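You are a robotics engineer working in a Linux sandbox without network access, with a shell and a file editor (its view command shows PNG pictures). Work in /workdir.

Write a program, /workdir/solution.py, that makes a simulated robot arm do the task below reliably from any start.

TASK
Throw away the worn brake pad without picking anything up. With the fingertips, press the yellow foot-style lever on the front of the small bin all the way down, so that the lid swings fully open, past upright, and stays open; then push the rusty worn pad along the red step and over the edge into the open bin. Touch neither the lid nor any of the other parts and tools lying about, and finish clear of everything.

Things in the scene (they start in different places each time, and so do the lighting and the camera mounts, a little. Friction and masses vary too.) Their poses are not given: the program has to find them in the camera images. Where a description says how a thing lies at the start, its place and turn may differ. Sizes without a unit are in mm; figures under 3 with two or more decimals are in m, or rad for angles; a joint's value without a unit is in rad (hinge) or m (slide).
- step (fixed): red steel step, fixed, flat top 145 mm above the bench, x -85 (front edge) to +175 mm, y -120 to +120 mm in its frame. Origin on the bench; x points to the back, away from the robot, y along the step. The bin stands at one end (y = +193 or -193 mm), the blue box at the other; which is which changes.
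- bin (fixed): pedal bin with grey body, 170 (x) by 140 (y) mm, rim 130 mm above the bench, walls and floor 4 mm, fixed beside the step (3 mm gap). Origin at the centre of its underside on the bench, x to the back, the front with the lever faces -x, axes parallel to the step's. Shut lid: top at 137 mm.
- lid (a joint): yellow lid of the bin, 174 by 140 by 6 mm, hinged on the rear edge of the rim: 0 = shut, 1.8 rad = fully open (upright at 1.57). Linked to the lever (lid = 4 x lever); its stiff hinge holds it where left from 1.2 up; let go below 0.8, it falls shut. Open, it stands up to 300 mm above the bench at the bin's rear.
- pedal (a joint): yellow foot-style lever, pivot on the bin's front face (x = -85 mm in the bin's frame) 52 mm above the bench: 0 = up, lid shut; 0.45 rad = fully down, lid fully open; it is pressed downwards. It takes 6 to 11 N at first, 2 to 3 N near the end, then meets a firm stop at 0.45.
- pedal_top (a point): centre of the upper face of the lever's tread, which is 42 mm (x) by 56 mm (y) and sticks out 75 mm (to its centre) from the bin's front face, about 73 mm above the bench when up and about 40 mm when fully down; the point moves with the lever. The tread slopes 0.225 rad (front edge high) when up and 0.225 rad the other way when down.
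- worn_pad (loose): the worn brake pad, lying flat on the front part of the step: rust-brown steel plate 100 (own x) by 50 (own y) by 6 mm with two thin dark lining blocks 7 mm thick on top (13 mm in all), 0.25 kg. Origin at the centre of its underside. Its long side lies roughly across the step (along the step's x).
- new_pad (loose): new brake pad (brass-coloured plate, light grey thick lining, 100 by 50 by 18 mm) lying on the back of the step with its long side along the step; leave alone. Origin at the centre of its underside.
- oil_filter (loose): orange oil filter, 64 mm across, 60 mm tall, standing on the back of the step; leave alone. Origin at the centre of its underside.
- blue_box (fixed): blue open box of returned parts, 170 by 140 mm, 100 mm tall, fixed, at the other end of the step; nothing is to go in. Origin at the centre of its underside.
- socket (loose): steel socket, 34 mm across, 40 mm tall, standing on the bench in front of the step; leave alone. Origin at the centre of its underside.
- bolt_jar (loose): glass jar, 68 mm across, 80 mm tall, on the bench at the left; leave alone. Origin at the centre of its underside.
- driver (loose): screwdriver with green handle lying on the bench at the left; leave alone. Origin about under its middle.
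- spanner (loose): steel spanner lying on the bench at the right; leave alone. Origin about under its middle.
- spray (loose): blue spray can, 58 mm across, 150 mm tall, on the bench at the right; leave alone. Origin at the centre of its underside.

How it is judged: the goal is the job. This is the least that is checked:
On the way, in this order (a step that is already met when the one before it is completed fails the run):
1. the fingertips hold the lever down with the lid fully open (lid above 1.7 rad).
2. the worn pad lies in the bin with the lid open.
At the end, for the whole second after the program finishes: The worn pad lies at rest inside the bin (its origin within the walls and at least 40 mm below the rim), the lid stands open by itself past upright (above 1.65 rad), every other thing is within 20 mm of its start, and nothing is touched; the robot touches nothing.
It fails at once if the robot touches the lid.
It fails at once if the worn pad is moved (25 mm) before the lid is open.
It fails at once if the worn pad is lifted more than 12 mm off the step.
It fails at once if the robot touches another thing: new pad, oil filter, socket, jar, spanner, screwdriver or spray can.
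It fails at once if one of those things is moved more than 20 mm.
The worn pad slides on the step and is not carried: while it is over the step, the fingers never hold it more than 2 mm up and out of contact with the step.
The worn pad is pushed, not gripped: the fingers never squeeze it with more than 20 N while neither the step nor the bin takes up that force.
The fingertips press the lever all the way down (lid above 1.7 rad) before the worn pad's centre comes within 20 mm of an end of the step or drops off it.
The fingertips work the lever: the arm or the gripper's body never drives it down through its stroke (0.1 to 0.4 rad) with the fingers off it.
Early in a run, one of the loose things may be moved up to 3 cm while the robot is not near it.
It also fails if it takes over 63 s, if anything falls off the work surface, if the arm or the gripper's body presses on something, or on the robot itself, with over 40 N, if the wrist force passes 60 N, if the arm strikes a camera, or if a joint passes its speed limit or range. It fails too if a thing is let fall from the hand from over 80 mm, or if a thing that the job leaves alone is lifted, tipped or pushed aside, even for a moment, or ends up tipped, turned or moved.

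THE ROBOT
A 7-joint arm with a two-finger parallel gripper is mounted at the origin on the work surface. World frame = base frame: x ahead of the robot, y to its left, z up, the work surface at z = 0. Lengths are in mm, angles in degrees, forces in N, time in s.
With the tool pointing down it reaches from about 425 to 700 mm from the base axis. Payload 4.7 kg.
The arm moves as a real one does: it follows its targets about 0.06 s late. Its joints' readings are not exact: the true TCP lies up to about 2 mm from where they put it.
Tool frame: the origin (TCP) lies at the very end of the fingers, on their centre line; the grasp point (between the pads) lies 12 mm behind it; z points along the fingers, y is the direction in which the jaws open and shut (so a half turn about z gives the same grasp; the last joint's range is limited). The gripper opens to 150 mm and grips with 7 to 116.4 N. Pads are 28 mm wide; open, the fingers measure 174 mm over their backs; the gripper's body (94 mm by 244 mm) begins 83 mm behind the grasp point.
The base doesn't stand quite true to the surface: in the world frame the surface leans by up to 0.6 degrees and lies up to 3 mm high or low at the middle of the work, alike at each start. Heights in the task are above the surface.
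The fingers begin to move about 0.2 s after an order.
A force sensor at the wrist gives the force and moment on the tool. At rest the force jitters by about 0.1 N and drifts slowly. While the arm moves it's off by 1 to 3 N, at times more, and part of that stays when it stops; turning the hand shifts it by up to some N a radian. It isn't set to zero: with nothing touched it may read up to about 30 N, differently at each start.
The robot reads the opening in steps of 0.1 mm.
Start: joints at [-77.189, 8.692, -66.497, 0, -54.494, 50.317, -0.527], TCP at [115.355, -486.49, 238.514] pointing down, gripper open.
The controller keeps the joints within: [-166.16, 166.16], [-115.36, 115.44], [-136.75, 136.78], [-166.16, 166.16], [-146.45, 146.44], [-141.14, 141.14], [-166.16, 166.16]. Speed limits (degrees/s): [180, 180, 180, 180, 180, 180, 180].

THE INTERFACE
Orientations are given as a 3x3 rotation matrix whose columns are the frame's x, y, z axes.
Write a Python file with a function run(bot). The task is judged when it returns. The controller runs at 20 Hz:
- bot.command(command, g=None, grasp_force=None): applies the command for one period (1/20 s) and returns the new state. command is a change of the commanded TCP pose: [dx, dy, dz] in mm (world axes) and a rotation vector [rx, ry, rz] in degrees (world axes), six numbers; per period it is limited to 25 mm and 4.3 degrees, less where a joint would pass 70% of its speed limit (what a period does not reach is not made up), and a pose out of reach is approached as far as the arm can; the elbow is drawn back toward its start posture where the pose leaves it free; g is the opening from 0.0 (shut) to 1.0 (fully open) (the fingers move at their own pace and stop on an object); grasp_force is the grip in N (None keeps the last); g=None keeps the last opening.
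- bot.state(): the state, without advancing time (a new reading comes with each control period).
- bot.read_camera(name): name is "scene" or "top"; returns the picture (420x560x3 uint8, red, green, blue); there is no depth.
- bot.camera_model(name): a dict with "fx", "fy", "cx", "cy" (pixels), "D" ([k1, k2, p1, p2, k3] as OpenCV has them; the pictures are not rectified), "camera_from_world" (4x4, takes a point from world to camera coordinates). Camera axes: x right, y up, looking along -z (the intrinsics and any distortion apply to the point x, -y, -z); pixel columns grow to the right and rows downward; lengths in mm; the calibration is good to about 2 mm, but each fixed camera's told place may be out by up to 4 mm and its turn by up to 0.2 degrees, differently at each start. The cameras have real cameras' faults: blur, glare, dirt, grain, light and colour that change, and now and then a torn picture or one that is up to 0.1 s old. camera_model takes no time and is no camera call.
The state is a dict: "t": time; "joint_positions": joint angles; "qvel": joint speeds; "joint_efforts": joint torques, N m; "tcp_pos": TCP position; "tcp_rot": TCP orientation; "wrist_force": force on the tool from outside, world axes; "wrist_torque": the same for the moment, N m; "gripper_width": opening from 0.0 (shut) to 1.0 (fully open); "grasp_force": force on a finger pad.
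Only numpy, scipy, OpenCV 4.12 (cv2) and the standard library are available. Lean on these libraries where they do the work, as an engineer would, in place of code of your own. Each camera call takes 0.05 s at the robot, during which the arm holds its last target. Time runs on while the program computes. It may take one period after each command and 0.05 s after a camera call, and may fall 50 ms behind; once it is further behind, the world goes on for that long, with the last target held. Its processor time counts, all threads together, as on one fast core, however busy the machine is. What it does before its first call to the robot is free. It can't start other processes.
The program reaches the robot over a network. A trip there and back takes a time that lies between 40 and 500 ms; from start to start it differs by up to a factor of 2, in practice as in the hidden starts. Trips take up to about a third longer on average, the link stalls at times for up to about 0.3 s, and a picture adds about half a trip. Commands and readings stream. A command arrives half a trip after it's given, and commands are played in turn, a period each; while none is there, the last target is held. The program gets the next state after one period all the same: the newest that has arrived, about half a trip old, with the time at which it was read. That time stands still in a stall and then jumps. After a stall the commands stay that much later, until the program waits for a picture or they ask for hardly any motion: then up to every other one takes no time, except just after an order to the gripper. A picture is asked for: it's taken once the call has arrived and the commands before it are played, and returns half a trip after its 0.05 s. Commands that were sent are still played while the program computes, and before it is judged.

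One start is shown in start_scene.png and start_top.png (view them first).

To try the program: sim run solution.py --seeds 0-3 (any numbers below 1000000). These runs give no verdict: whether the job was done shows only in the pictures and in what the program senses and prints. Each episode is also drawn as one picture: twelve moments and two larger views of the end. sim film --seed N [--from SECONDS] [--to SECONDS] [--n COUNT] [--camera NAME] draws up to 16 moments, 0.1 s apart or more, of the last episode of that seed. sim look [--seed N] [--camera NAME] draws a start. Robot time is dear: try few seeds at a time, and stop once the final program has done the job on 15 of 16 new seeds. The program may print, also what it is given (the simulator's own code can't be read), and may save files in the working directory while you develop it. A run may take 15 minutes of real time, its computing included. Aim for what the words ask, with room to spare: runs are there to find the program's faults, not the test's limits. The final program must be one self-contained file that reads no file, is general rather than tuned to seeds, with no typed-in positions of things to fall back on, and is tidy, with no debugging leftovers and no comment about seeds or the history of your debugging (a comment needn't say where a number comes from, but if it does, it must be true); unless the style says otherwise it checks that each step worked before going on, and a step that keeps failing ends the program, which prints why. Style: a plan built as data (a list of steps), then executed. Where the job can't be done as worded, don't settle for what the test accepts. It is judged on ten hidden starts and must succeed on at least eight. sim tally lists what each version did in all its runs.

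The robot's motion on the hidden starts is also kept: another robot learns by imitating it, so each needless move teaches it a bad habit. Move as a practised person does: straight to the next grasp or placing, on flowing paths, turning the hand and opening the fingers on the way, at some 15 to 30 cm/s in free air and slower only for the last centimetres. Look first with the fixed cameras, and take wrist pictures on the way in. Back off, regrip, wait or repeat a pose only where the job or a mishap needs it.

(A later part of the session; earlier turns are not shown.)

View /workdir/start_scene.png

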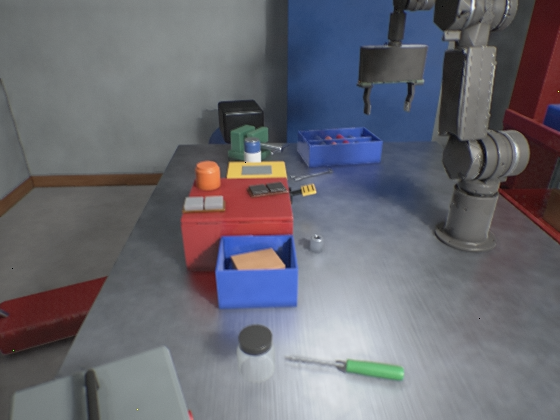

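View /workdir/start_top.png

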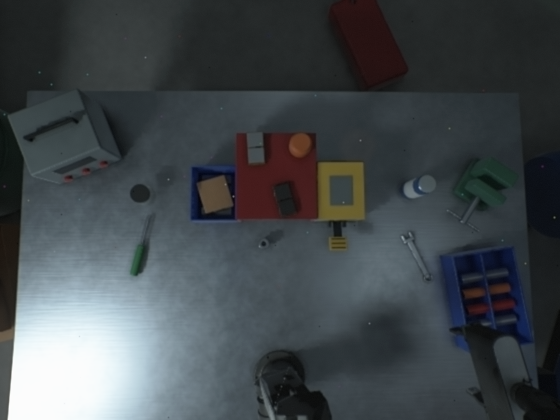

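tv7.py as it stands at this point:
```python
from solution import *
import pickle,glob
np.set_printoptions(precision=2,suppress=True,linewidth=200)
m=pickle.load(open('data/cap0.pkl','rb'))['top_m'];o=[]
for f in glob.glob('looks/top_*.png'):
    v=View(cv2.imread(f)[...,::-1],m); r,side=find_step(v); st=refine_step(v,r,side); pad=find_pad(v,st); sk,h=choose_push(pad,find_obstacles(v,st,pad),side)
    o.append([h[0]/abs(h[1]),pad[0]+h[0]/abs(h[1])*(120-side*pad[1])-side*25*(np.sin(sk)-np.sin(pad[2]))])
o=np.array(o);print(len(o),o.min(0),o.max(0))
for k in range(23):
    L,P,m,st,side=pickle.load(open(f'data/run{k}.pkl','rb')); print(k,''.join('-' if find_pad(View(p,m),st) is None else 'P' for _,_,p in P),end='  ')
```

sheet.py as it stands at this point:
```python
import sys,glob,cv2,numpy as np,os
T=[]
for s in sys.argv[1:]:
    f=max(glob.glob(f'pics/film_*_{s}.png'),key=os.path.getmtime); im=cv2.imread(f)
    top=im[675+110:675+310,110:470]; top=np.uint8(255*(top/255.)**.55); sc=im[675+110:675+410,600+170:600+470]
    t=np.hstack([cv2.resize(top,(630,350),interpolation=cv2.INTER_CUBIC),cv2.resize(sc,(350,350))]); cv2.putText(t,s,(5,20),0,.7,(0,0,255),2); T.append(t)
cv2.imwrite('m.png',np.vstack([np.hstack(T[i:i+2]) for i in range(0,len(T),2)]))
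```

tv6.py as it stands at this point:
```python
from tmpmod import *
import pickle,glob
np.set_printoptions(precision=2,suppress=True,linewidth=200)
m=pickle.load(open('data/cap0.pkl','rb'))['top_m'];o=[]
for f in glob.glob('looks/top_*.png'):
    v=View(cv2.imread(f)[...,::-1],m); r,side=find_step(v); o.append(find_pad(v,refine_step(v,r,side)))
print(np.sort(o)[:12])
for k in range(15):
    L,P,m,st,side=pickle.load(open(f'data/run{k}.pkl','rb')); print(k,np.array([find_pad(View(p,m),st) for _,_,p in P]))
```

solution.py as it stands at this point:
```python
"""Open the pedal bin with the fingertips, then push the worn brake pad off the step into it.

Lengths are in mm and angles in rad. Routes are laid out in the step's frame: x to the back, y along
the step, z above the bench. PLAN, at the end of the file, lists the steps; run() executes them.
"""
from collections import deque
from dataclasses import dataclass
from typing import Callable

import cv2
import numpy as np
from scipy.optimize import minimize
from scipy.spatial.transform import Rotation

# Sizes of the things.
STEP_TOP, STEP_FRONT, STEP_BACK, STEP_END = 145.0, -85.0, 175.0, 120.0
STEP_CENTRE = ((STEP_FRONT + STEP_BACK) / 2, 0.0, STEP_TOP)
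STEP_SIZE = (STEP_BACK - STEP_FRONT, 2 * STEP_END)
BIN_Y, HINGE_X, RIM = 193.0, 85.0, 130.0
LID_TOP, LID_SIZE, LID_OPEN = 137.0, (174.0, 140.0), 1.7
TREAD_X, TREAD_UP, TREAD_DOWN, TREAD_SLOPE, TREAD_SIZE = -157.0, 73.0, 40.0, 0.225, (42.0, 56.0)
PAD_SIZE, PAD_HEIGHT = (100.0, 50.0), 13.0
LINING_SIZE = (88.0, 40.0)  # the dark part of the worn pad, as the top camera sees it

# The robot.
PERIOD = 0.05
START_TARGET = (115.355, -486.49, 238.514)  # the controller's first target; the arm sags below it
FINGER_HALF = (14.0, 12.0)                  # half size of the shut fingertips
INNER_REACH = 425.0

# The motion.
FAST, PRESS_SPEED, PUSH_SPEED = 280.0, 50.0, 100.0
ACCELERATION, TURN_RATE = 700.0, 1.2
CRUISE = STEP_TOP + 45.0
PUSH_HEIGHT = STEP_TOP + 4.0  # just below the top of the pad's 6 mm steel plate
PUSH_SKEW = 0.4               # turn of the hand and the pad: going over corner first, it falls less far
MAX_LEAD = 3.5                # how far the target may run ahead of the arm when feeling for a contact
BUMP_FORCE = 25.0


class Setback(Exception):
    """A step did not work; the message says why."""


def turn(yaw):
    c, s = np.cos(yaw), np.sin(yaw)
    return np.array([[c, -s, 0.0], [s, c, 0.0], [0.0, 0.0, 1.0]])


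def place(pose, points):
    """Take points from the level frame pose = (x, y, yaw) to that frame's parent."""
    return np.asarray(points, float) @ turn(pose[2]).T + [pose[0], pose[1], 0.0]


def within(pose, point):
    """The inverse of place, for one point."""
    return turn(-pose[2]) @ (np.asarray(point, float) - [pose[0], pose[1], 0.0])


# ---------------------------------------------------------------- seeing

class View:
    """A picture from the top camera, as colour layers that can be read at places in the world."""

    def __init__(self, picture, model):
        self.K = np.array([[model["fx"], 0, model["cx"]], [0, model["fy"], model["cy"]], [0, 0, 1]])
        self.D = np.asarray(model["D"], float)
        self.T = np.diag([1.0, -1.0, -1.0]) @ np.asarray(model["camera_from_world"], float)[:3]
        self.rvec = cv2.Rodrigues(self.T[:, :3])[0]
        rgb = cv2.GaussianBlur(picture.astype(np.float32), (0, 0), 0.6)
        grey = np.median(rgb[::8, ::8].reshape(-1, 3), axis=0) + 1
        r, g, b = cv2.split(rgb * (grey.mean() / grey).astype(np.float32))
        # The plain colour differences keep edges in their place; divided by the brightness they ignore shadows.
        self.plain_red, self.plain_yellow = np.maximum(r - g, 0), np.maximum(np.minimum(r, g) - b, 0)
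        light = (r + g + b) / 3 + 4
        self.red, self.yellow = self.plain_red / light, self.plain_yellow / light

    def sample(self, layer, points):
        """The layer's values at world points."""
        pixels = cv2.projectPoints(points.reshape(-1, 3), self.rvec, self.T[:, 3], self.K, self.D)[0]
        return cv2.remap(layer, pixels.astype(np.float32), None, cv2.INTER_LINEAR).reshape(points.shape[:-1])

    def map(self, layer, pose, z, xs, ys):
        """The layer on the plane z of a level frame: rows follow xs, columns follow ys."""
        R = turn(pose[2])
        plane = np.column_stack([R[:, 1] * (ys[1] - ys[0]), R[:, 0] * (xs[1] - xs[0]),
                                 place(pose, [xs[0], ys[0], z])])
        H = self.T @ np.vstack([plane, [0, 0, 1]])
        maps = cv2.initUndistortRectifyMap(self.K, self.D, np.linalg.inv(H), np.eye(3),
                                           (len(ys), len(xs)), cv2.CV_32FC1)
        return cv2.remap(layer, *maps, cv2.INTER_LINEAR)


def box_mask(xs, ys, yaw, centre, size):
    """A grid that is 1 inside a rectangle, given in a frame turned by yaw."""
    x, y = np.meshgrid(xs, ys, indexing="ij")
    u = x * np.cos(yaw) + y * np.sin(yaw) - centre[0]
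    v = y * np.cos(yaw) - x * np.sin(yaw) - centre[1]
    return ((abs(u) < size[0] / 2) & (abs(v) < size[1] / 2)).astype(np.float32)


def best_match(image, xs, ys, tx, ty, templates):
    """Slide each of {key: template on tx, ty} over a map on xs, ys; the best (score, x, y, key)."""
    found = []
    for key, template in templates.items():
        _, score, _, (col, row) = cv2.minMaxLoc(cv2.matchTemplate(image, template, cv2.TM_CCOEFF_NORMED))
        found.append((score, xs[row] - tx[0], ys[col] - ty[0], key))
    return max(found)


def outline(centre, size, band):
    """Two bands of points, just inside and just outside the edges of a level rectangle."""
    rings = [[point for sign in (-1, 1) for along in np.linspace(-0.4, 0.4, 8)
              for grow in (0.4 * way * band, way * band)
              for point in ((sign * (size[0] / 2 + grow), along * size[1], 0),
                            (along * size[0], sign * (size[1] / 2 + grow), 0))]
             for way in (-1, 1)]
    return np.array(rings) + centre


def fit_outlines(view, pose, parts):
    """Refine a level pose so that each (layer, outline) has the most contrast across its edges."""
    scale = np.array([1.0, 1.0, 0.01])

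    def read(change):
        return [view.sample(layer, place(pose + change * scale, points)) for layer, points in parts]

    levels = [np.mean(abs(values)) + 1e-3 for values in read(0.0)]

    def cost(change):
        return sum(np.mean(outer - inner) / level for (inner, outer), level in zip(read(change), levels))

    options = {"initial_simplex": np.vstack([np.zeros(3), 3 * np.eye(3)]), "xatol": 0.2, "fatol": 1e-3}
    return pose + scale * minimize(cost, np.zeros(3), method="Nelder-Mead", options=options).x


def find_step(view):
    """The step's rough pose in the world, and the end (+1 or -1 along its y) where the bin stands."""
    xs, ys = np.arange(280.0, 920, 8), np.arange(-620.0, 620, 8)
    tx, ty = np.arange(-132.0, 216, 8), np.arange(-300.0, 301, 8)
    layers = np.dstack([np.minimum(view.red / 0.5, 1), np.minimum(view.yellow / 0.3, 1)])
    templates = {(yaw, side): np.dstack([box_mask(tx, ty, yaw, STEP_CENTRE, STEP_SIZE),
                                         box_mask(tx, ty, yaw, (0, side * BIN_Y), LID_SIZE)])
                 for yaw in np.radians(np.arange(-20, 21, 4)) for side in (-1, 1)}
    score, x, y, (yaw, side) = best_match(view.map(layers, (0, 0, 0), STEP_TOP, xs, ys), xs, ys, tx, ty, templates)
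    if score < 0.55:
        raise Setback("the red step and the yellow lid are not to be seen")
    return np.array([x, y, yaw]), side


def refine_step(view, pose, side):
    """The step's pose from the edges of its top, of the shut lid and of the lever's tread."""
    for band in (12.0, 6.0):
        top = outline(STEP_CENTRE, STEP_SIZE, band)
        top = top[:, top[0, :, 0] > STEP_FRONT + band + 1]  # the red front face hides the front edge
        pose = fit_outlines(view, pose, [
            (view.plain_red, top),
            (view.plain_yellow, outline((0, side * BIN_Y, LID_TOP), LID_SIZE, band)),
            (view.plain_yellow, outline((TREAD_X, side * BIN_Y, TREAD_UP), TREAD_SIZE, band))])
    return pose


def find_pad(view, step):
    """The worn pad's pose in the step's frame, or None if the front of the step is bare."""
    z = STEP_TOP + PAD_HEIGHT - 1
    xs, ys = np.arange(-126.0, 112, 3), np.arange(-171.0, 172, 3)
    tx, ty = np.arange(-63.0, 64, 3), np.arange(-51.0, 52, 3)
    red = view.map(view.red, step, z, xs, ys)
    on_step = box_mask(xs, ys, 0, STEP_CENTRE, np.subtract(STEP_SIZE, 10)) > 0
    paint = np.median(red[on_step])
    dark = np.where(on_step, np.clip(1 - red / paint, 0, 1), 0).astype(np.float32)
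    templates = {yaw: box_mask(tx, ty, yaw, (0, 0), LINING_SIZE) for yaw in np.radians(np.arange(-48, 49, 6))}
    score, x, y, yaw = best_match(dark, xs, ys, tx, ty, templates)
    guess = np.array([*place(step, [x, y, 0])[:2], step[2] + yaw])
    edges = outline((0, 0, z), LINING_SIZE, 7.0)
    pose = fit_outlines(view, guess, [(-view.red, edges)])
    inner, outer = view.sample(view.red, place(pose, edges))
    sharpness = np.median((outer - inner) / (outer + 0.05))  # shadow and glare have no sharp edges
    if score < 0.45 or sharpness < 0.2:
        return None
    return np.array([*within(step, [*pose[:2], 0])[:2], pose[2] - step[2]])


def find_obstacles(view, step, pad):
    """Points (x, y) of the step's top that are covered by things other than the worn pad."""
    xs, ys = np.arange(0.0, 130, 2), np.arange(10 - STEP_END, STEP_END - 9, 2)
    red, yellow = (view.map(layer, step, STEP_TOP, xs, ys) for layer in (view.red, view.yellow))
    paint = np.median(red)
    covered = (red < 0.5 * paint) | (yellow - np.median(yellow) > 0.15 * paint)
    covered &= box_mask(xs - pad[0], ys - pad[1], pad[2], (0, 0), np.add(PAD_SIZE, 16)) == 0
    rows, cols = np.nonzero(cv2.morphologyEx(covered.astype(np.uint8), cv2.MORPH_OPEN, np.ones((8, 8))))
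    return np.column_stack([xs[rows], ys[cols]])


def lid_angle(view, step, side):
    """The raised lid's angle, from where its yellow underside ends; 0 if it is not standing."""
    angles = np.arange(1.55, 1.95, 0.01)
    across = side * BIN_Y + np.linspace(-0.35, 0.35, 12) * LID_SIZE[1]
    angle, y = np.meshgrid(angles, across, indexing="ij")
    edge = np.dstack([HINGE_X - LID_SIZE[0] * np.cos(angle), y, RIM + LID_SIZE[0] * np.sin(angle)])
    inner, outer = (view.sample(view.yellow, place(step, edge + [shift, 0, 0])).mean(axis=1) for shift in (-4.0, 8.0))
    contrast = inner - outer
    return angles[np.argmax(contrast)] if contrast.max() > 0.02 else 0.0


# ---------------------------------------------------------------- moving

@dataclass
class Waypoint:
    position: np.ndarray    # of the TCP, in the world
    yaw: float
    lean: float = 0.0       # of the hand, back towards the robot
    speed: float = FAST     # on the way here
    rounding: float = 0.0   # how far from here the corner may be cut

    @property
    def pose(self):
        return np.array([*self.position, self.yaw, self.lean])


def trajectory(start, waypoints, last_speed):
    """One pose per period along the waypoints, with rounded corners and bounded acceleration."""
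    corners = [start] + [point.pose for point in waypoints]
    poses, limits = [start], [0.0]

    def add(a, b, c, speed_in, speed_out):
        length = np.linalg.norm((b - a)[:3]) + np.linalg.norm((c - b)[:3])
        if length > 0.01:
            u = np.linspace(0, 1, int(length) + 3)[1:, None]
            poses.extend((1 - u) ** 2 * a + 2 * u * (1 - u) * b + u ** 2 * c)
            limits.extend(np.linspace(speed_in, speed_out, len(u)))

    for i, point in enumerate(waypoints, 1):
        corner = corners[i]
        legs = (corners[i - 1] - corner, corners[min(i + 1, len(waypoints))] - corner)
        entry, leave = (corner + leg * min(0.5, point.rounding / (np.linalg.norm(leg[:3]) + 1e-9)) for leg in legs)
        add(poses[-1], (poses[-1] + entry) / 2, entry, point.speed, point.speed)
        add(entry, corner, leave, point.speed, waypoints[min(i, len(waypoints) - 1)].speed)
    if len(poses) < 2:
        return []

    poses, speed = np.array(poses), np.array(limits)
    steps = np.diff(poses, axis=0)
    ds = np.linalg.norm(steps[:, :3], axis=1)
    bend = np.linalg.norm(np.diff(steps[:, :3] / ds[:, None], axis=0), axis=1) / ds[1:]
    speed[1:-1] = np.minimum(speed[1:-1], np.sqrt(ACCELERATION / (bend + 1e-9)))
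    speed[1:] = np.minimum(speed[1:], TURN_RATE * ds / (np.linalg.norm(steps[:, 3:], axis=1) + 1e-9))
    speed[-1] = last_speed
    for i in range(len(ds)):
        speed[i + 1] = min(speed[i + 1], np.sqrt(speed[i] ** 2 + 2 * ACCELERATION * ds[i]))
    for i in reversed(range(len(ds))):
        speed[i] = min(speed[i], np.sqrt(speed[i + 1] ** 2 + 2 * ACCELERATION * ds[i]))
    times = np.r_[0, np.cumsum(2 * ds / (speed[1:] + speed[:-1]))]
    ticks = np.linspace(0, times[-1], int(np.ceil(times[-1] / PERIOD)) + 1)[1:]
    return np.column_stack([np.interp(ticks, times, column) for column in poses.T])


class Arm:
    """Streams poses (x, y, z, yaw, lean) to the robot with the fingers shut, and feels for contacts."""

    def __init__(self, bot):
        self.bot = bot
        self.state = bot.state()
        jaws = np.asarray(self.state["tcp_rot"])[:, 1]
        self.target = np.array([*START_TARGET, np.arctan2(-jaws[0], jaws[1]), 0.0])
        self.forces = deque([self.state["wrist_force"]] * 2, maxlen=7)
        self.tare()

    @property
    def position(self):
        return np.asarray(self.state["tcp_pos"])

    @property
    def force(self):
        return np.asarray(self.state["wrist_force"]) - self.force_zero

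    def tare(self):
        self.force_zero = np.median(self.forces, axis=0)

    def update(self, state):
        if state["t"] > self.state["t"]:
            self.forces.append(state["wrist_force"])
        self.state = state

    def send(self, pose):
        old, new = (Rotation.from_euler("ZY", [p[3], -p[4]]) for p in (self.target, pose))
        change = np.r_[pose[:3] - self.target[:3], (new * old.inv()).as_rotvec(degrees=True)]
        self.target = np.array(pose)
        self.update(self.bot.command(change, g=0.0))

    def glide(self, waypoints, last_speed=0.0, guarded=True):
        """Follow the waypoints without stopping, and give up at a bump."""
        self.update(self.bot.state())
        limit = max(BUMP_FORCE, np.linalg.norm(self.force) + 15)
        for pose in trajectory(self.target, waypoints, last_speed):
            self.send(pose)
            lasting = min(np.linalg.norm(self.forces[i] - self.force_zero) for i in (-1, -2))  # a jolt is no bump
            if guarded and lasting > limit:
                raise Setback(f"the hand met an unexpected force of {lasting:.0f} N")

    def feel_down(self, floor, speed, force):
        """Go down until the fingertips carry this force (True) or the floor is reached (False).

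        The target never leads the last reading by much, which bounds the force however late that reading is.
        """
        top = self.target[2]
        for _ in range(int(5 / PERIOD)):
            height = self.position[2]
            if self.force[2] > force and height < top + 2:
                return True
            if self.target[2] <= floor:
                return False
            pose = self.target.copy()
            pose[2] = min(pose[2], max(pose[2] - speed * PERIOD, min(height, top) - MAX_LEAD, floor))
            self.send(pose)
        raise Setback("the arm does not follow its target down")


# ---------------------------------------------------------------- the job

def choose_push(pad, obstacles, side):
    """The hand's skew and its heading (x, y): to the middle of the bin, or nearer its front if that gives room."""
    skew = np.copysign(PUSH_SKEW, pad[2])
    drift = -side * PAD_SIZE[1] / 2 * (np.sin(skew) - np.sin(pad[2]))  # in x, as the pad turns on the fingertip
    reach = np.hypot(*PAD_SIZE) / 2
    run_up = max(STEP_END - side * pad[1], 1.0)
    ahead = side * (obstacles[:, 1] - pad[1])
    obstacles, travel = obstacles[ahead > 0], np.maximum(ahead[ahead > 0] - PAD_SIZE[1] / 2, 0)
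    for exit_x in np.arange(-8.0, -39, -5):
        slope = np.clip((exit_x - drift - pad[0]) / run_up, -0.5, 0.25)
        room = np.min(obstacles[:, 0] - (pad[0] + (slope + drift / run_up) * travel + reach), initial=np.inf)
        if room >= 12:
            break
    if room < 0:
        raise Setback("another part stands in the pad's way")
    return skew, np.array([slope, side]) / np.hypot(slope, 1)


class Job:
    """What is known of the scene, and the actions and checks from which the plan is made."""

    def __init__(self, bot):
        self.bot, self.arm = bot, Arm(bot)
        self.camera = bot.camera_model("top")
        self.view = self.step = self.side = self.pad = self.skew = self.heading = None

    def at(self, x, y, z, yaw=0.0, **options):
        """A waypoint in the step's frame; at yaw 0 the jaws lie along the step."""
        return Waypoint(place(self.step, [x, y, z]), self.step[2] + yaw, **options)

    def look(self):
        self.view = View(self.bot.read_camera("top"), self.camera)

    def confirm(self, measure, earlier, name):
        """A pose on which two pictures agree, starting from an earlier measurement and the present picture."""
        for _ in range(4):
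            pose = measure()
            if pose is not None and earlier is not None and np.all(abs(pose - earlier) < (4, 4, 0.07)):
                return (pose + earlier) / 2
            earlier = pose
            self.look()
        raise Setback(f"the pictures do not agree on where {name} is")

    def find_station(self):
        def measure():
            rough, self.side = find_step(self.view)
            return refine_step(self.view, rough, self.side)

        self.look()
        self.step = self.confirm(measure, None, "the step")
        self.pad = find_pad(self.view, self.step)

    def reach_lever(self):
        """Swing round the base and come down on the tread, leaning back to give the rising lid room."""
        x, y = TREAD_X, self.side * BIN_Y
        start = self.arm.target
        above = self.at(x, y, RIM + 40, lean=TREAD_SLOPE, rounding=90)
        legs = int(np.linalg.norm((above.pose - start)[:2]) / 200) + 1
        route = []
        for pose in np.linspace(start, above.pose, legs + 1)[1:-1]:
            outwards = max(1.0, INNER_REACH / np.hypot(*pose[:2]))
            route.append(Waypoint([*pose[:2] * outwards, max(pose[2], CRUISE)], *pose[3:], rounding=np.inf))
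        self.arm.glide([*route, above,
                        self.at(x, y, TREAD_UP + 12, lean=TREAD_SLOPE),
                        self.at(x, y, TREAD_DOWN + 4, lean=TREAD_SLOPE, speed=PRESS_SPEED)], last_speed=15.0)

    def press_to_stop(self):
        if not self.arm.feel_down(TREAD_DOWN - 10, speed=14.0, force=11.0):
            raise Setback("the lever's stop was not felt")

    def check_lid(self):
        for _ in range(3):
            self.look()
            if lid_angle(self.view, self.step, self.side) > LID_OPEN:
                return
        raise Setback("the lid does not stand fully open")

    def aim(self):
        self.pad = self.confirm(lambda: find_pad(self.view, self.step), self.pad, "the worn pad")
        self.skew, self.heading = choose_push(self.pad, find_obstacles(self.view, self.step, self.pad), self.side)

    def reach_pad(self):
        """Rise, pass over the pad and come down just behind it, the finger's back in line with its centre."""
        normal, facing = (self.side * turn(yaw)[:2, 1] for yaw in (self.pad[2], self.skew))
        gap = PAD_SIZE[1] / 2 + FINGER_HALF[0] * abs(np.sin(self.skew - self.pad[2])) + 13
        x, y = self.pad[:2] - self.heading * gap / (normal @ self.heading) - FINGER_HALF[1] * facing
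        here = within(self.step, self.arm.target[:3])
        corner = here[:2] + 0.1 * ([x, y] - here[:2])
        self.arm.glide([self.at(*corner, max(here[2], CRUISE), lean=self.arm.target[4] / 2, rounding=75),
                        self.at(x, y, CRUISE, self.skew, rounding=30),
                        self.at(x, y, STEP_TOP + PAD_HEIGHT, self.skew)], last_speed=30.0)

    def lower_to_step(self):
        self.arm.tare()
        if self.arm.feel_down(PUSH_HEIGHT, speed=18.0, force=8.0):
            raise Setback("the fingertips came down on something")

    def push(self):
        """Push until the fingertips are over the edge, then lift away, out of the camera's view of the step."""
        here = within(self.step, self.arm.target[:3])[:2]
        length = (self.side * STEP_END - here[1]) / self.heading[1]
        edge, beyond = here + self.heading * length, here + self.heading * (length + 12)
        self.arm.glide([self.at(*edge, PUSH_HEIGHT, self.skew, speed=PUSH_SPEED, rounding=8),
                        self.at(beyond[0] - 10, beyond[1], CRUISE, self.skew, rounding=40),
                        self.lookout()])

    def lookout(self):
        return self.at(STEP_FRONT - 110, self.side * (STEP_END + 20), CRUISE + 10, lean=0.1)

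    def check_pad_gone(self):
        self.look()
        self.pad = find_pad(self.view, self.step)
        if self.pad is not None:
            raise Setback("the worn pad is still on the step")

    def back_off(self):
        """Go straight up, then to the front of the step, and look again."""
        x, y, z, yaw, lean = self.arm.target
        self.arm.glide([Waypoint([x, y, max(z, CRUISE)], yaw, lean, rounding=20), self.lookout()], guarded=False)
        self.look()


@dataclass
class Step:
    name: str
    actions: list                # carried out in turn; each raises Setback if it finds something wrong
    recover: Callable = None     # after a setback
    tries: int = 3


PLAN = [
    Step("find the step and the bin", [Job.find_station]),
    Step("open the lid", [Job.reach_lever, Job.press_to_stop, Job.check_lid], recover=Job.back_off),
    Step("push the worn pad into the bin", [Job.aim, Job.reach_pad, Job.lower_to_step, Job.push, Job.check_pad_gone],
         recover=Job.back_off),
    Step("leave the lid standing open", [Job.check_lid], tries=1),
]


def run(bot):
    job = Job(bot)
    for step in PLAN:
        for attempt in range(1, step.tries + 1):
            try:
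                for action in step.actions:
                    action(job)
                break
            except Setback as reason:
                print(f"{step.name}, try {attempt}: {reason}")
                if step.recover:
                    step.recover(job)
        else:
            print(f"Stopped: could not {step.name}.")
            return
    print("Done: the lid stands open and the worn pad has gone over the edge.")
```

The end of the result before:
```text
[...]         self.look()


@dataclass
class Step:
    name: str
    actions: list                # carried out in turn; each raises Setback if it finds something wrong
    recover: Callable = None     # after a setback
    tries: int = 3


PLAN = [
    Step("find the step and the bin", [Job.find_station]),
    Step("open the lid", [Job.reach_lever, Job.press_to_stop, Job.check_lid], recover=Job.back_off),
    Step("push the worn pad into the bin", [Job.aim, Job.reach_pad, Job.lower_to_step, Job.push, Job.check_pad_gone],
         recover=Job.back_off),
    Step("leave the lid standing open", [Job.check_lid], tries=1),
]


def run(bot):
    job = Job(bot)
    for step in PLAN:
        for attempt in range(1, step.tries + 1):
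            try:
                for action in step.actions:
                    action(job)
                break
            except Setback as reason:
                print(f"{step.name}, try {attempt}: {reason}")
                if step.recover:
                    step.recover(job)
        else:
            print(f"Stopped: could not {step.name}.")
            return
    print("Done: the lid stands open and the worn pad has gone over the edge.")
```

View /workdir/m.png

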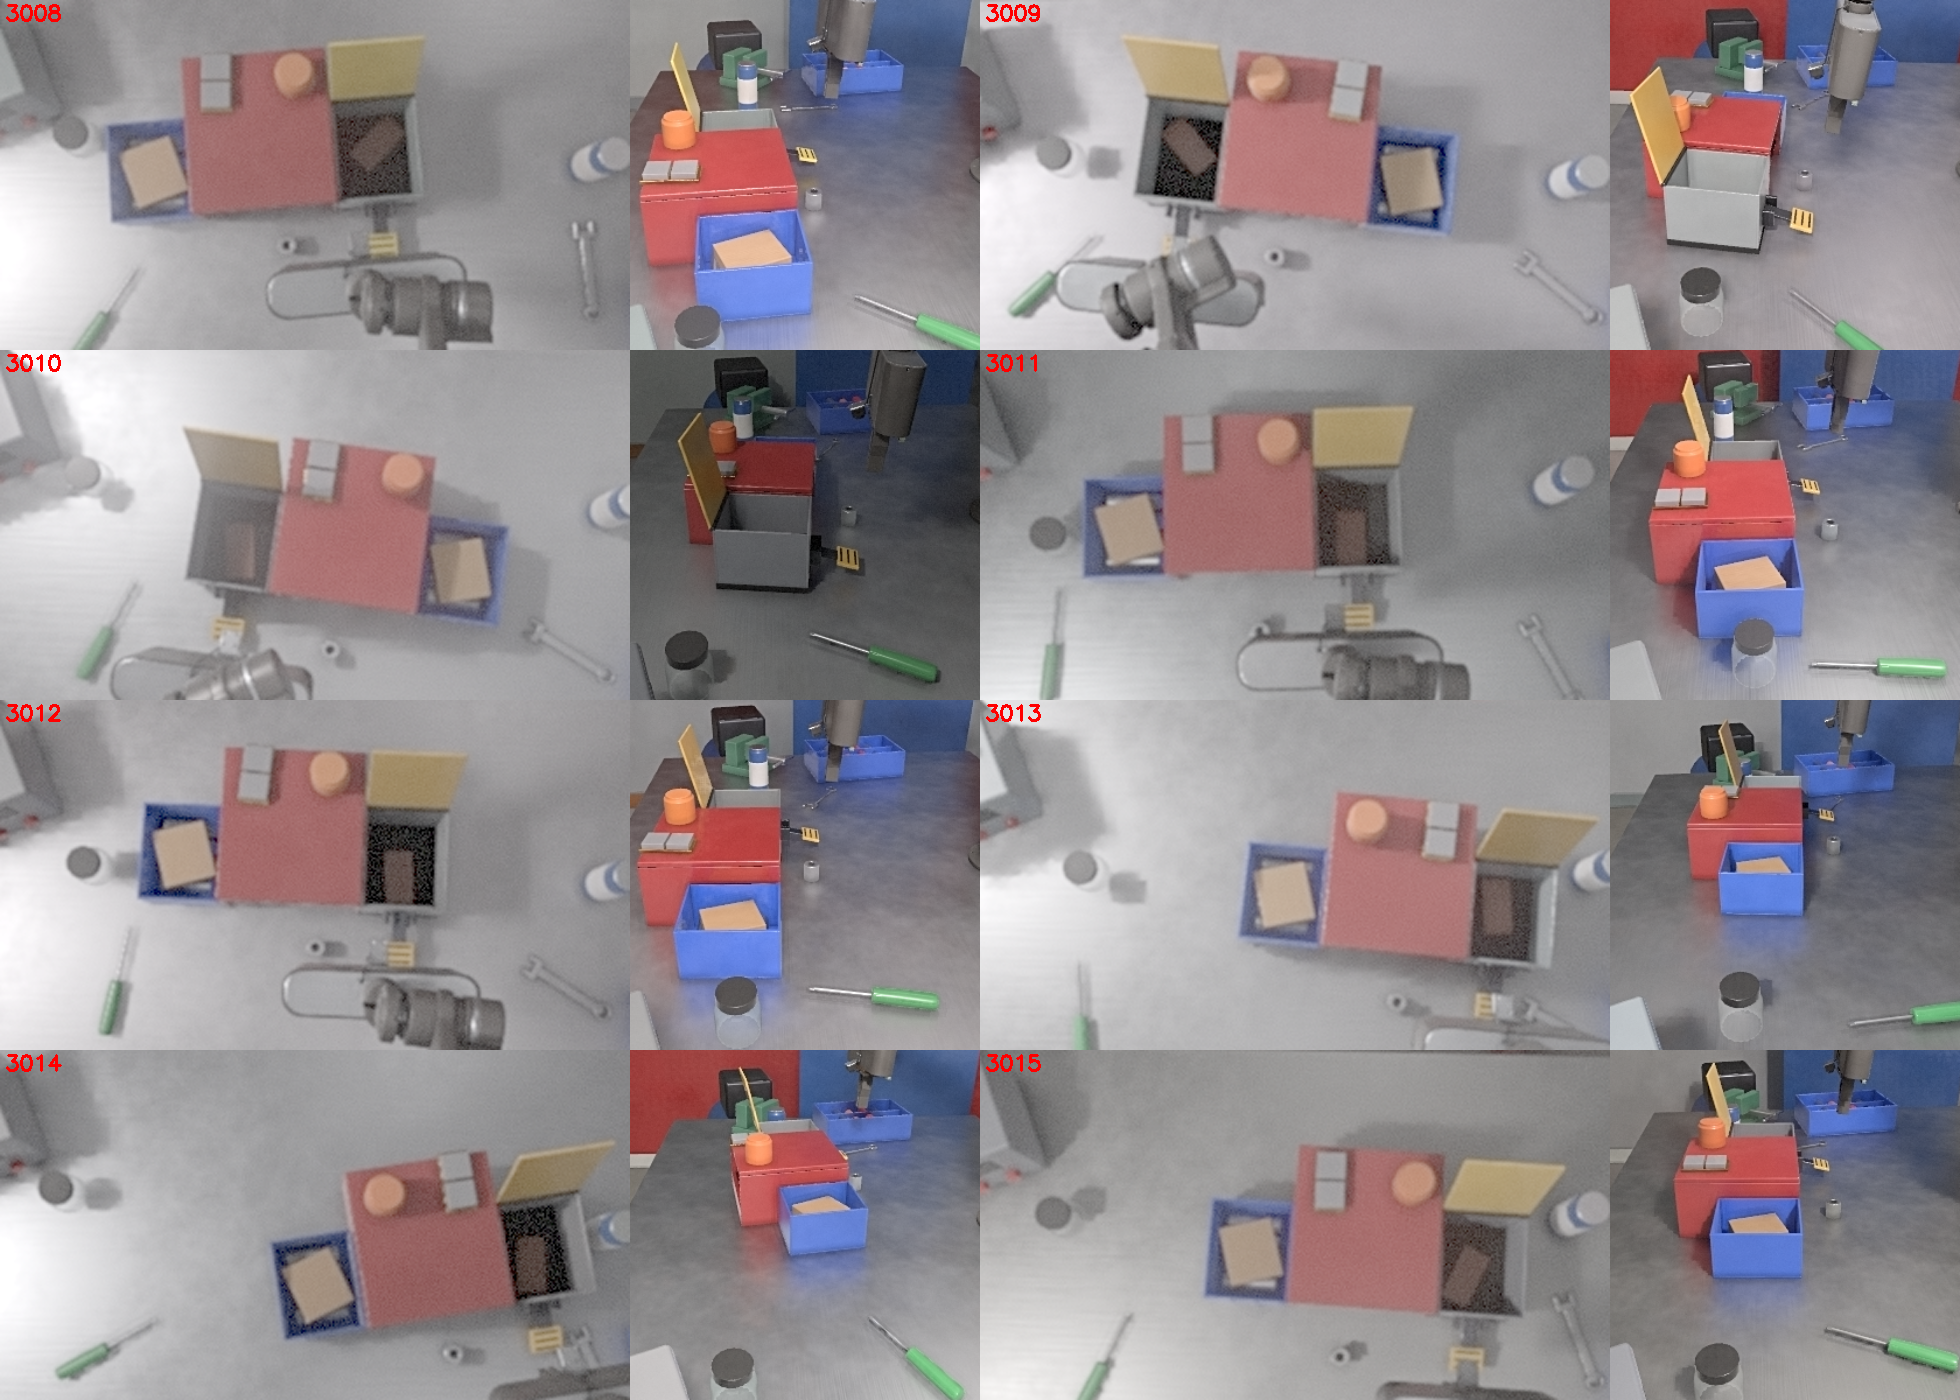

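```bash
cd /workdir; (cat solution.py; echo "TOUCH=False # 3010"; cat wrap.txt) > dev.py; sim run dev.py --seeds 3010 | grep -E "ran|Done|try|Stop|log"; python3 - <<'E'
s=open('/workdir/solution.py').read()
open('/workdir/tmpmod.py','w').write(s.replace("    if score < 0.45 or sharp","    return np.array([score,sharpness,x,y,np.hypot(*(pose-guess)[:2]),*within(step,[*pose[:2],0])[:2]])\n    if score < 0.45 or sharp"))
E
cat > tv8.py <<'E'
from tmpmod import *
import pickle,glob
np.set_printoptions(precision=2,suppress=True,linewidth=200)
m=pickle.load(open('data/cap0.pkl','rb'))['top_m'];A=[];B=[]
for f in glob.glob('looks/top_*.png'):
    v=View(cv2.imread(f)[...,::-1],m); r,side=find_step(v); A.append(find_pad(v,refine_step(v,r,side)))
for k in range(24):
    L,P,m,st,side=pickle.load(open(f'data/run{k}.pkl','rb')); gone=False
    for i,(tag,t,p) in enumerate(P):
        gone=gone or (tag=='check_pad_gone' and (k!=9 or i>7)); r=find_pad(View(p,m),st); (B if gone else A).append(r)
        if k==23: print(tag,r)
for X in(A,B): X=np.array(X); print(len(X),X.min(0),X.max(0))
print(np.array([b for b in B if b[1]>.1]))
E
python3 tv8.py
```

```text
seed 3010: ran (18.69 s)
    push the worn pad into the bin, try 1: the worn pad is still on the step
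    push the worn pad into the bin, try 2: the worn pad is still on the step
    push the worn pad into the bin, try 3: the pictures do not agree on where the worn pad is
    Stopped: could not push the worn pad into the bin.
    log 23
find_station [  0.92   0.65 -12.    21.     2.01 -10.45  19.72]
find_station [  0.92   0.65 -12.    21.     2.09 -10.41  19.65]
check_lid [  0.92   0.65  -9.    21.     1.84 -10.61  20.11]
check_pad_gone [  0.5    0.29 -36.    96.    76.89  30.27 134.99]
check_pad_gone [  0.51   0.09 -36.    96.    55.66   3.53 135.19]
aim [  0.51   0.23 -36.    96.    47.   -13.68 137.36]
aim [  0.51   0.22 -36.    96.    46.96 -12.77 136.81]
check_pad_gone [  0.51   0.3  -36.    96.    77.02  30.29 135.21]
check_pad_gone [  0.5    0.18 -36.    96.    55.14   3.03 134.94]
aim [  0.52   0.22 -36.    96.    46.34 -14.37 136.98]
aim [  0.51   0.16 -36.    96.    56.52   4.23 135.7 ]
aim [  0.51   0.29 -36.    96.    77.15  30.37 135.34]
aim [  0.51   0.29 -36.    96.    77.9   31.24 135.34]
aim [  0.51   0.2  -36.    96.    45.65 -14.82 136.44]
178 [  0.78   0.33 -33.   -39.     0.   -30.14 -39.83] [ 0.94  0.72 -9.   96.    9.58 -9.8  98.62]
62 [   0.42   -0.01  -54.    -96.      0.47  -75.25 -103.66] [  0.72   0.3   48.    96.    93.98  49.67 137.54]
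[[  0.48   0.16 -36.    96.    80.12  33.21 136.37]
 [  0.42   0.18 -36.    96.    78.94  31.13 137.54]
 [  0.48   0.16 -36.    96.    80.12  33.21 136.37]
 [  0.72   0.11  48.    96.    38.46  35.16 132.25]
 [  0.72   0.1   48.    96.    36.98  35.91 130.94]
 [  0.52   0.15 -36.    96.    75.86  29.54 134.2 ]
 [  0.5    0.29 -36.    96.    76.89  30.27 134.99]
 [  0.51   0.23 -36.    96.    47.   -13.68 137.36]
 [  0.51   0.22 -36.    96.    46.96 -12.77 136.81]
 [  0.51   0.3  -36.    96.    77.02  30.29 135.21]
 [  0.5    0.18 -36.    96.    55.14   3.03 134.94]
 [  0.52   0.22 -36.    96.    46.34 -14.37 136.98]
 [  0.51   0.16 -36.    96.    56.52   4.23 135.7 ]
 [  0.51   0.29 -36.    96.    77.15  30.37 135.34]
 [  0.51   0.29 -36.    96.    77.9   31.24 135.34]
 [  0.51   0.2  -36.    96.    45.65 -14.82 136.44]]
```

```bash
cd /workdir; python3 - <<'E'
s=open('solution.py').read()
a="    if score < 0.45 or sharpness < 0.2:\n"
assert a in s
s=s.replace(a,"    strayed = np.linalg.norm((pose - guess)[:2]) > 20  # onto the edge of something else\n    if score < 0.6 or sharpness < 0.2 or strayed:\n")
open('solution.py','w').write(s)
E
rm tmpmod.py; sed -i 's/range(23)/range(24)/' tv7.py; python3 tv7.py; echo; for r in 4000-4003 4004-4007; do sim run solution.py --seeds $r | grep -v -E "drawn|printed"; done; python3 sheet.py $(seq 4000 4007); sim tally | tail -1
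```

View /workdir/m.png

```text
96 [-0.05 -9.77] [ 0.25 -8.  ]
0 PPP-  1 PPPP-  2 PPP-  3 PPP-  4 PPP-  5 PPP--  6 PPP--  7 PPP--  8 PPP--  9 PPPPPPPP--  10 PPPPP--  11 PPP--  12 PPP--  13 PPP--  14 PPPP------------  15 PPP--  16 PPP--  17 PPP--  18 PPPP--  19 PPP--  20 PPP--  21 PPP--  22 PPP--  23 PPP-----------  
seed 4000: ran (13.31 s, 0.05 s of it while the program computed)
  peaks (forces smoothed over 0.04 s; joint_speed as a share of its limit): {'wrist_N': 30.68, 'joint_speed': 0.26}
    Done: the lid stands open and the worn pad has gone over the edge.
seed 4001: ran (12.62 s, 0.08 s of it while the program computed)
  peaks (forces smoothed over 0.04 s; joint_speed as a share of its limit): {'wrist_N': 32.3, 'joint_speed': 0.27}
    Done: the lid stands open and the worn pad has gone over the edge.
seed 4002: ran (13.57 s)
  peaks (forces smoothed over 0.04 s; joint_speed as a share of its limit): {'wrist_N': 32.1, 'joint_speed': 0.39}
    Done: the lid stands open and the worn pad has gone over the edge.
seed 4003: ran (12.8 s)
  peaks (forces smoothed over 0.04 s; joint_speed as a share of its limit): {'wrist_N': 28.91, 'joint_speed': 0.29}
    Done: the lid stands open and the worn pad has gone over the edge.
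4 run
seed 4004: ran (10.85 s)
  peaks (forces smoothed over 0.04 s; joint_speed as a share of its limit): {'wrist_N': 26.49, 'joint_speed': 0.28}
    Done: the lid stands open and the worn pad has gone over the edge.
seed 4005: ran (11.02 s)
  peaks (forces smoothed over 0.04 s; joint_speed as a share of its limit): {'wrist_N': 25.16, 'joint_speed': 0.27}
    Done: the lid stands open and the worn pad has gone over the edge.
seed 4006: ran (11.58 s, 0.06 s of it while the program computed)
  peaks (forces smoothed over 0.04 s; joint_speed as a share of its limit): {'wrist_N': 26.61, 'joint_speed': 0.31}
    Done: the lid stands open and the worn pad has gone over the edge.
seed 4007: ran (12.61 s)
  peaks (forces smoothed over 0.04 s; joint_speed as a share of its limit): {'wrist_N': 22.1, 'joint_speed': 0.34}
    Done: the lid stands open and the worn pad has gone over the edge.
4 run
version 22, solution.py as it stands: 8 runs, on seeds 4000-4007; peak wrist force 32 N, highest fall 58 mm, largest shift of a thing to be left alone 0 mm
```

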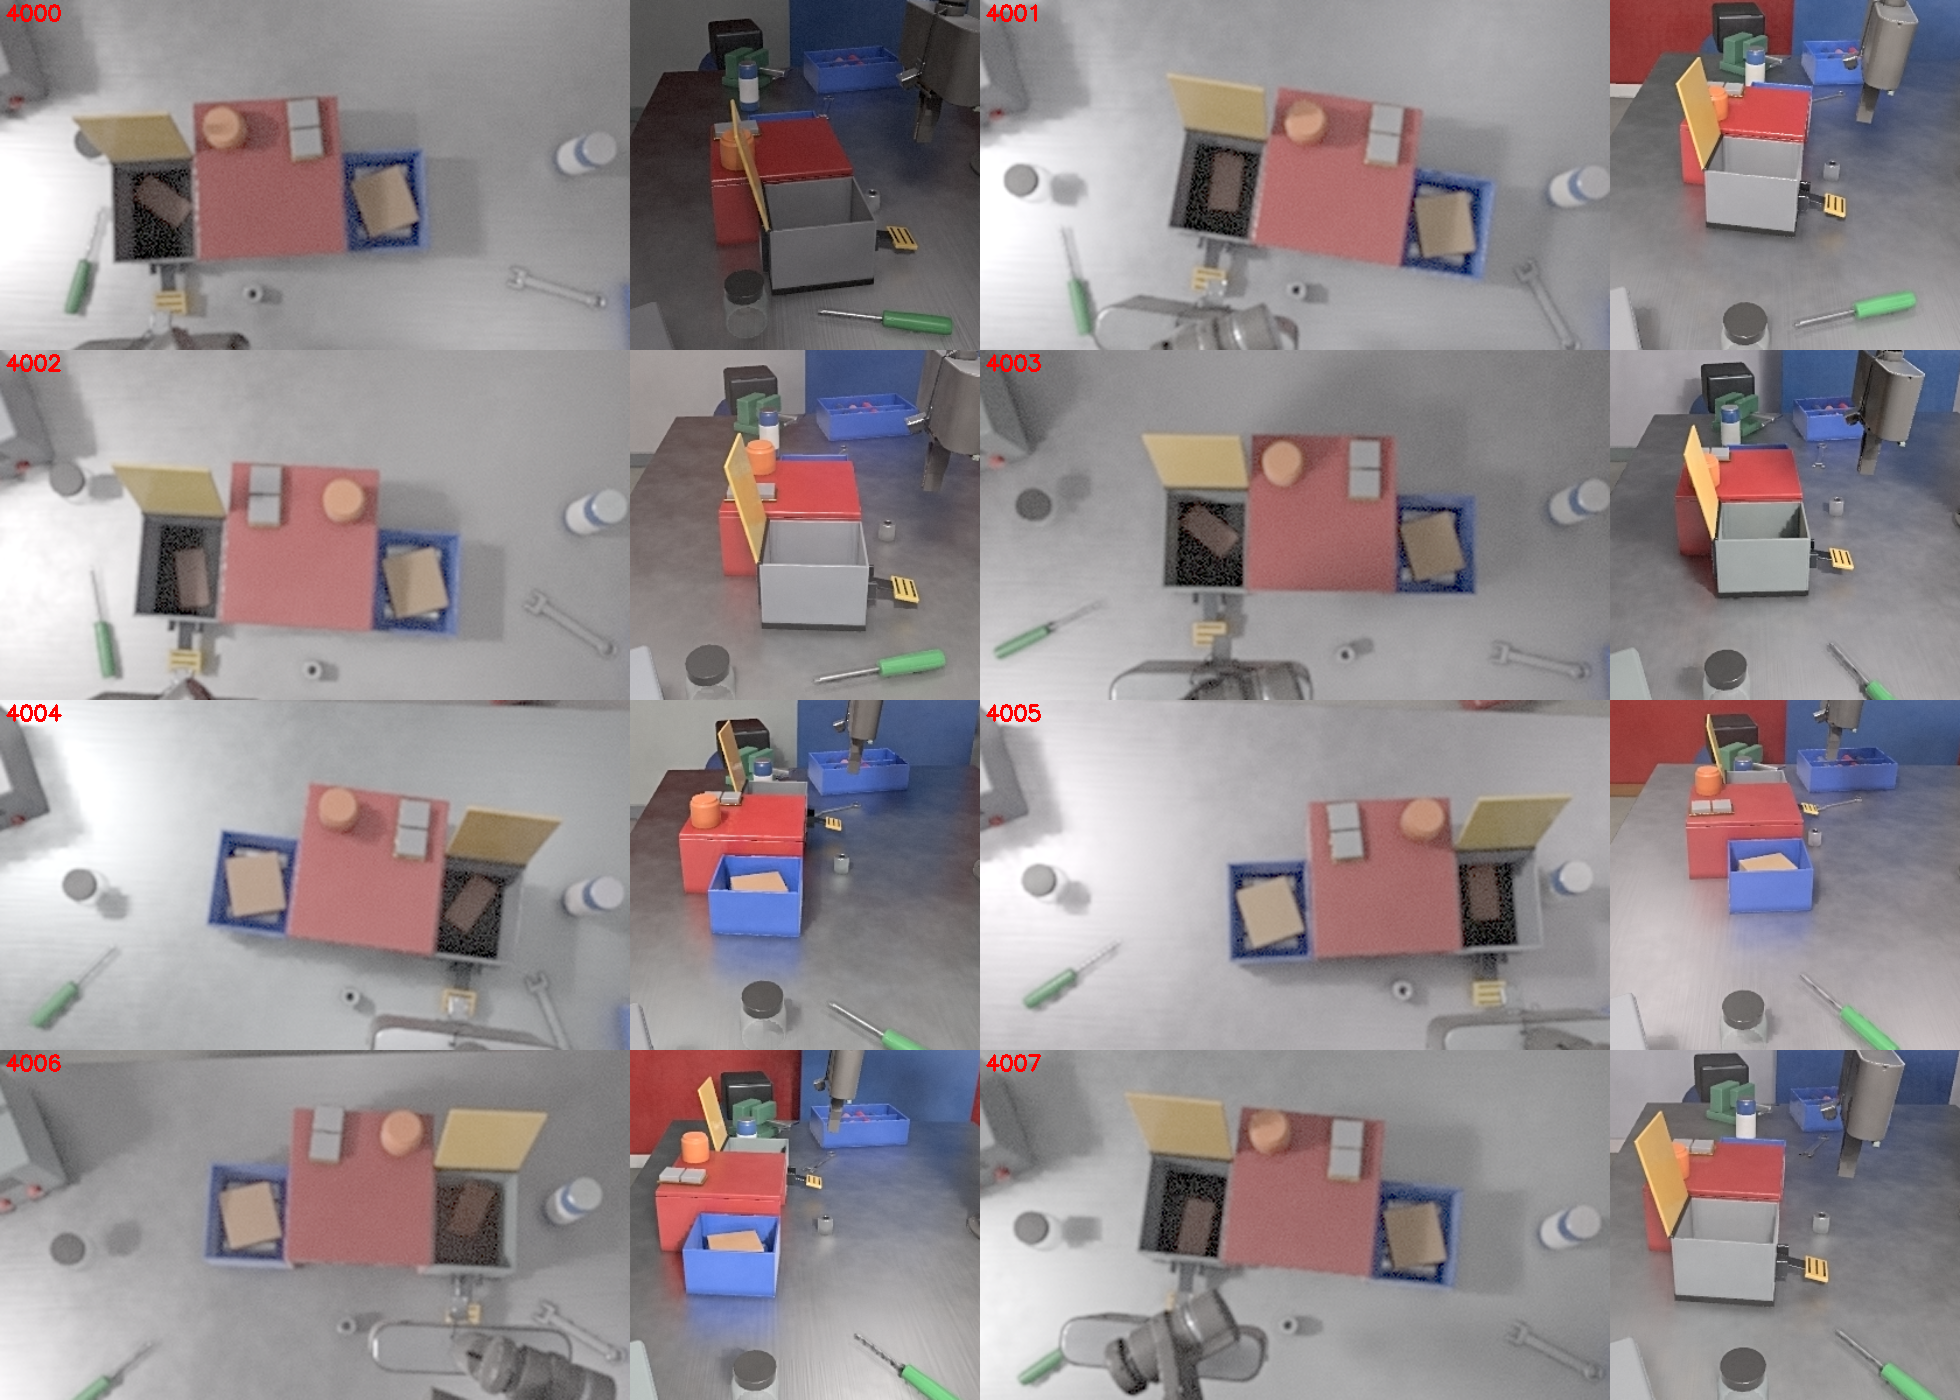

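```bash
cd /workdir; for r in 4008-4011 4012-4015; do sim run solution.py --seeds $r | grep -v -E "drawn|printed"; done; python3 sheet.py $(seq 4008 4015); sim tally | tail -1; mkdir -p dev; mv vis.py tv*.py an.py df.py sheet.py fall2d.py probe.py capture.py dev.py square_push.py wrap.txt m[0-9].png dev/
```

View /workdir/m.png

```text
seed 4008: ran (12.46 s)
  peaks (forces smoothed over 0.04 s; joint_speed as a share of its limit): {'wrist_N': 32.88, 'joint_speed': 0.34}
    Done: the lid stands open and the worn pad has gone over the edge.
seed 4009: ran (13.9 s)
  peaks (forces smoothed over 0.04 s; joint_speed as a share of its limit): {'wrist_N': 31.78, 'joint_speed': 0.28}
    Done: the lid stands open and the worn pad has gone over the edge.
seed 4010: ran (11.02 s)
  peaks (forces smoothed over 0.04 s; joint_speed as a share of its limit): {'wrist_N': 30.48, 'joint_speed': 0.28}
    Done: the lid stands open and the worn pad has gone over the edge.
seed 4011: ran (11.96 s, 0.05 s of it while the program computed)
  peaks (forces smoothed over 0.04 s; joint_speed as a share of its limit): {'wrist_N': 32.15, 'joint_speed': 0.37}
    Done: the lid stands open and the worn pad has gone over the edge.
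4 run
seed 4012: ran (12.24 s)
  peaks (forces smoothed over 0.04 s; joint_speed as a share of its limit): {'wrist_N': 25.06, 'joint_speed': 0.36}
    Done: the lid stands open and the worn pad has gone over the edge.
seed 4013: ran (11.9 s)
  peaks (forces smoothed over 0.04 s; joint_speed as a share of its limit): {'wrist_N': 27.69, 'joint_speed': 0.35}
    Done: the lid stands open and the worn pad has gone over the edge.
seed 4014: ran (13.3 s)
  peaks (forces smoothed over 0.04 s; joint_speed as a share of its limit): {'wrist_N': 28.91, 'joint_speed': 0.33}
    Done: the lid stands open and the worn pad has gone over the edge.
seed 4015: ran (12.17 s)
  peaks (forces smoothed over 0.04 s; joint_speed as a share of its limit): {'wrist_N': 31.52, 'joint_speed': 0.31}
    Done: the lid stands open and the worn pad has gone over the edge.
4 run
version 22, solution.py as it stands: 16 runs, on seeds 4000-4015; peak wrist force 33 N, highest fall 70 mm, largest shift of a thing to be left alone 0 mm
```

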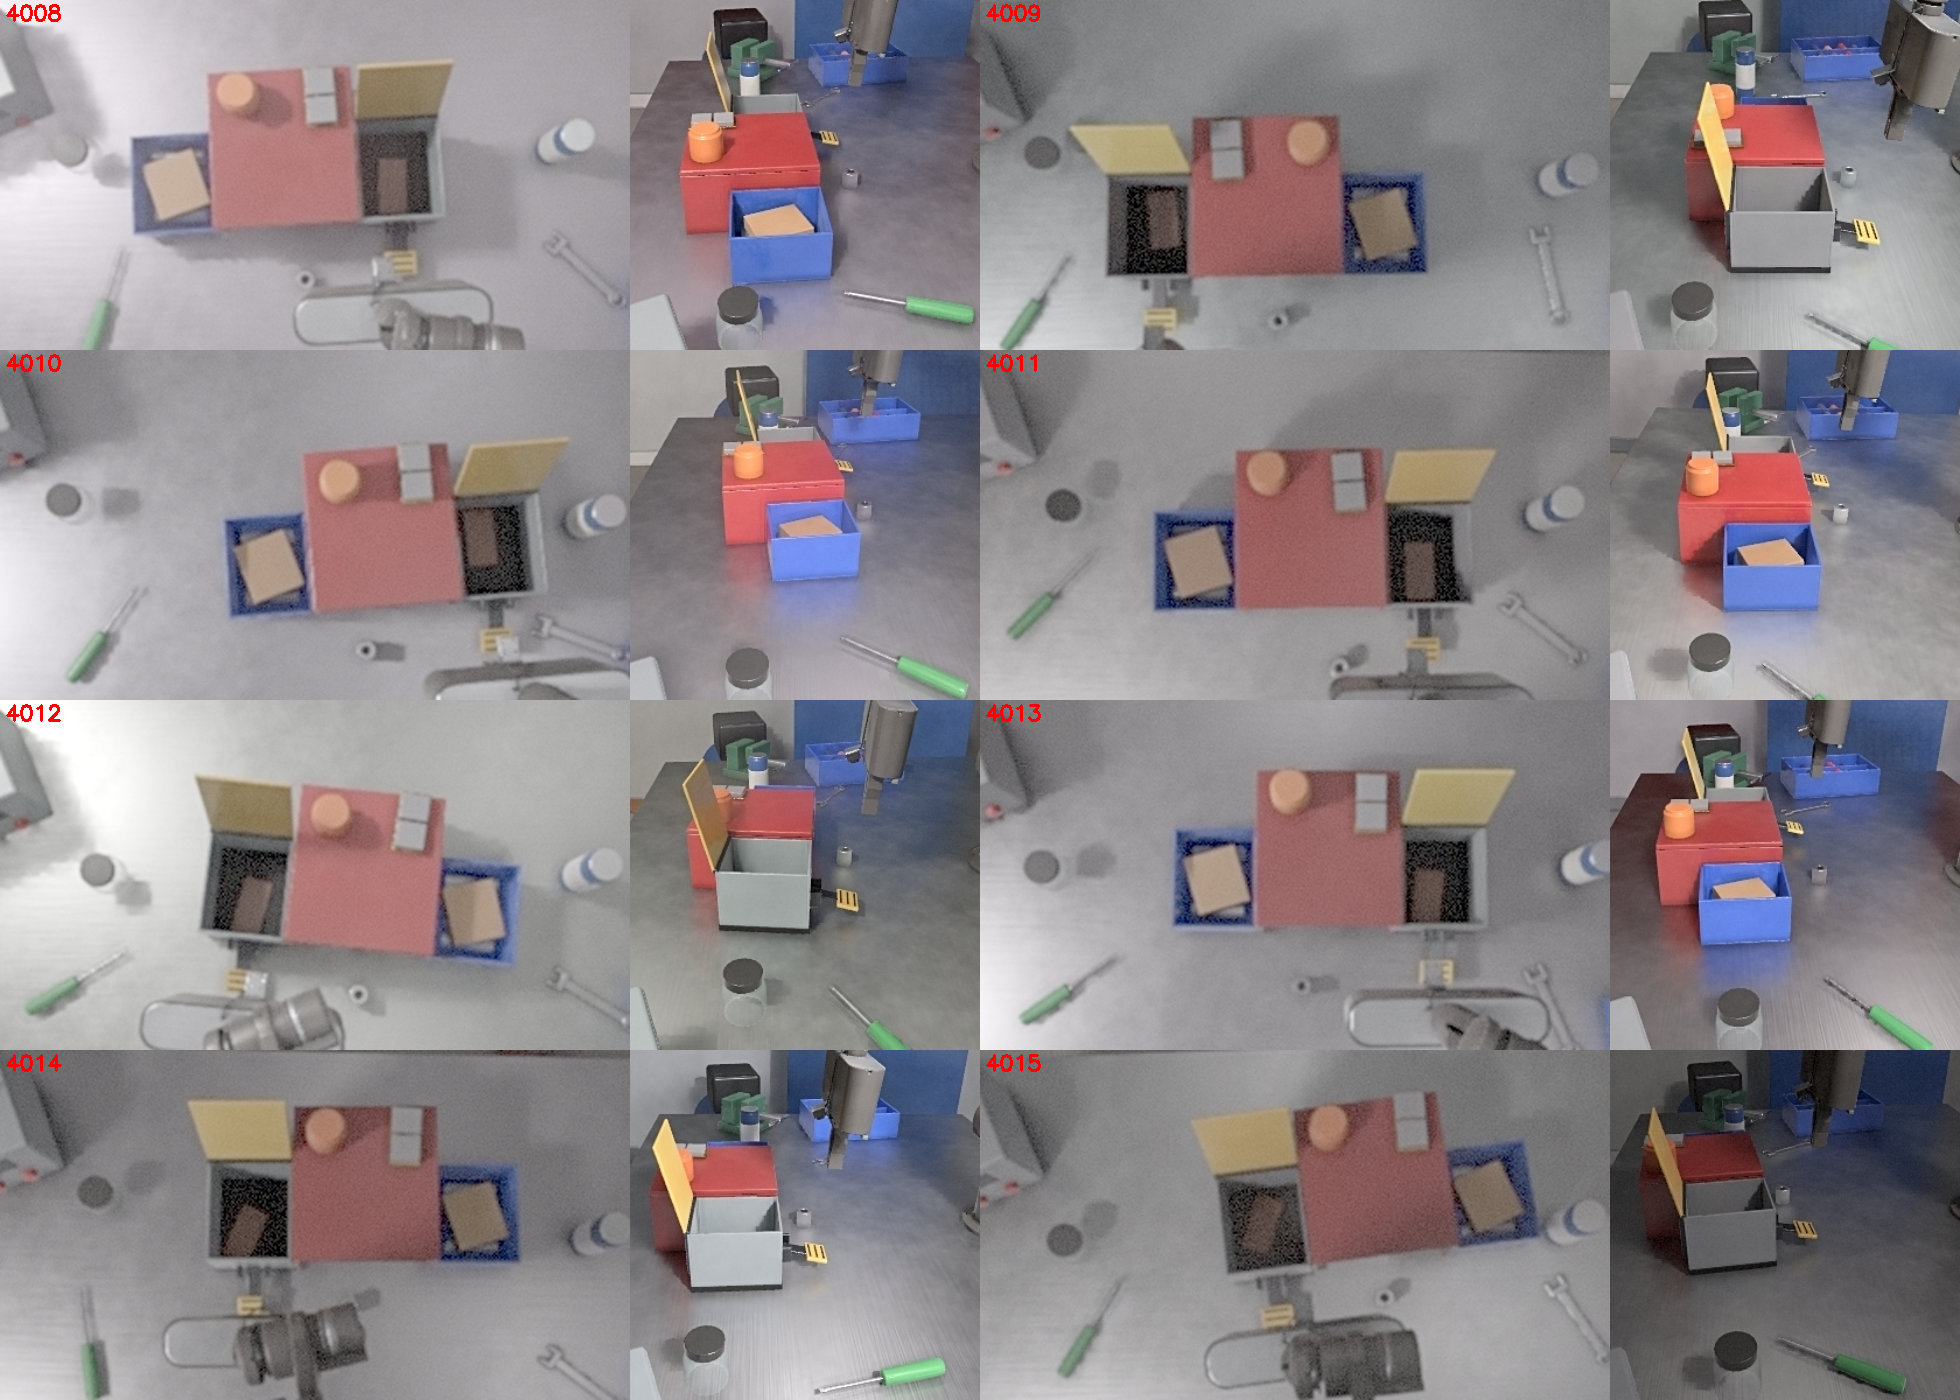

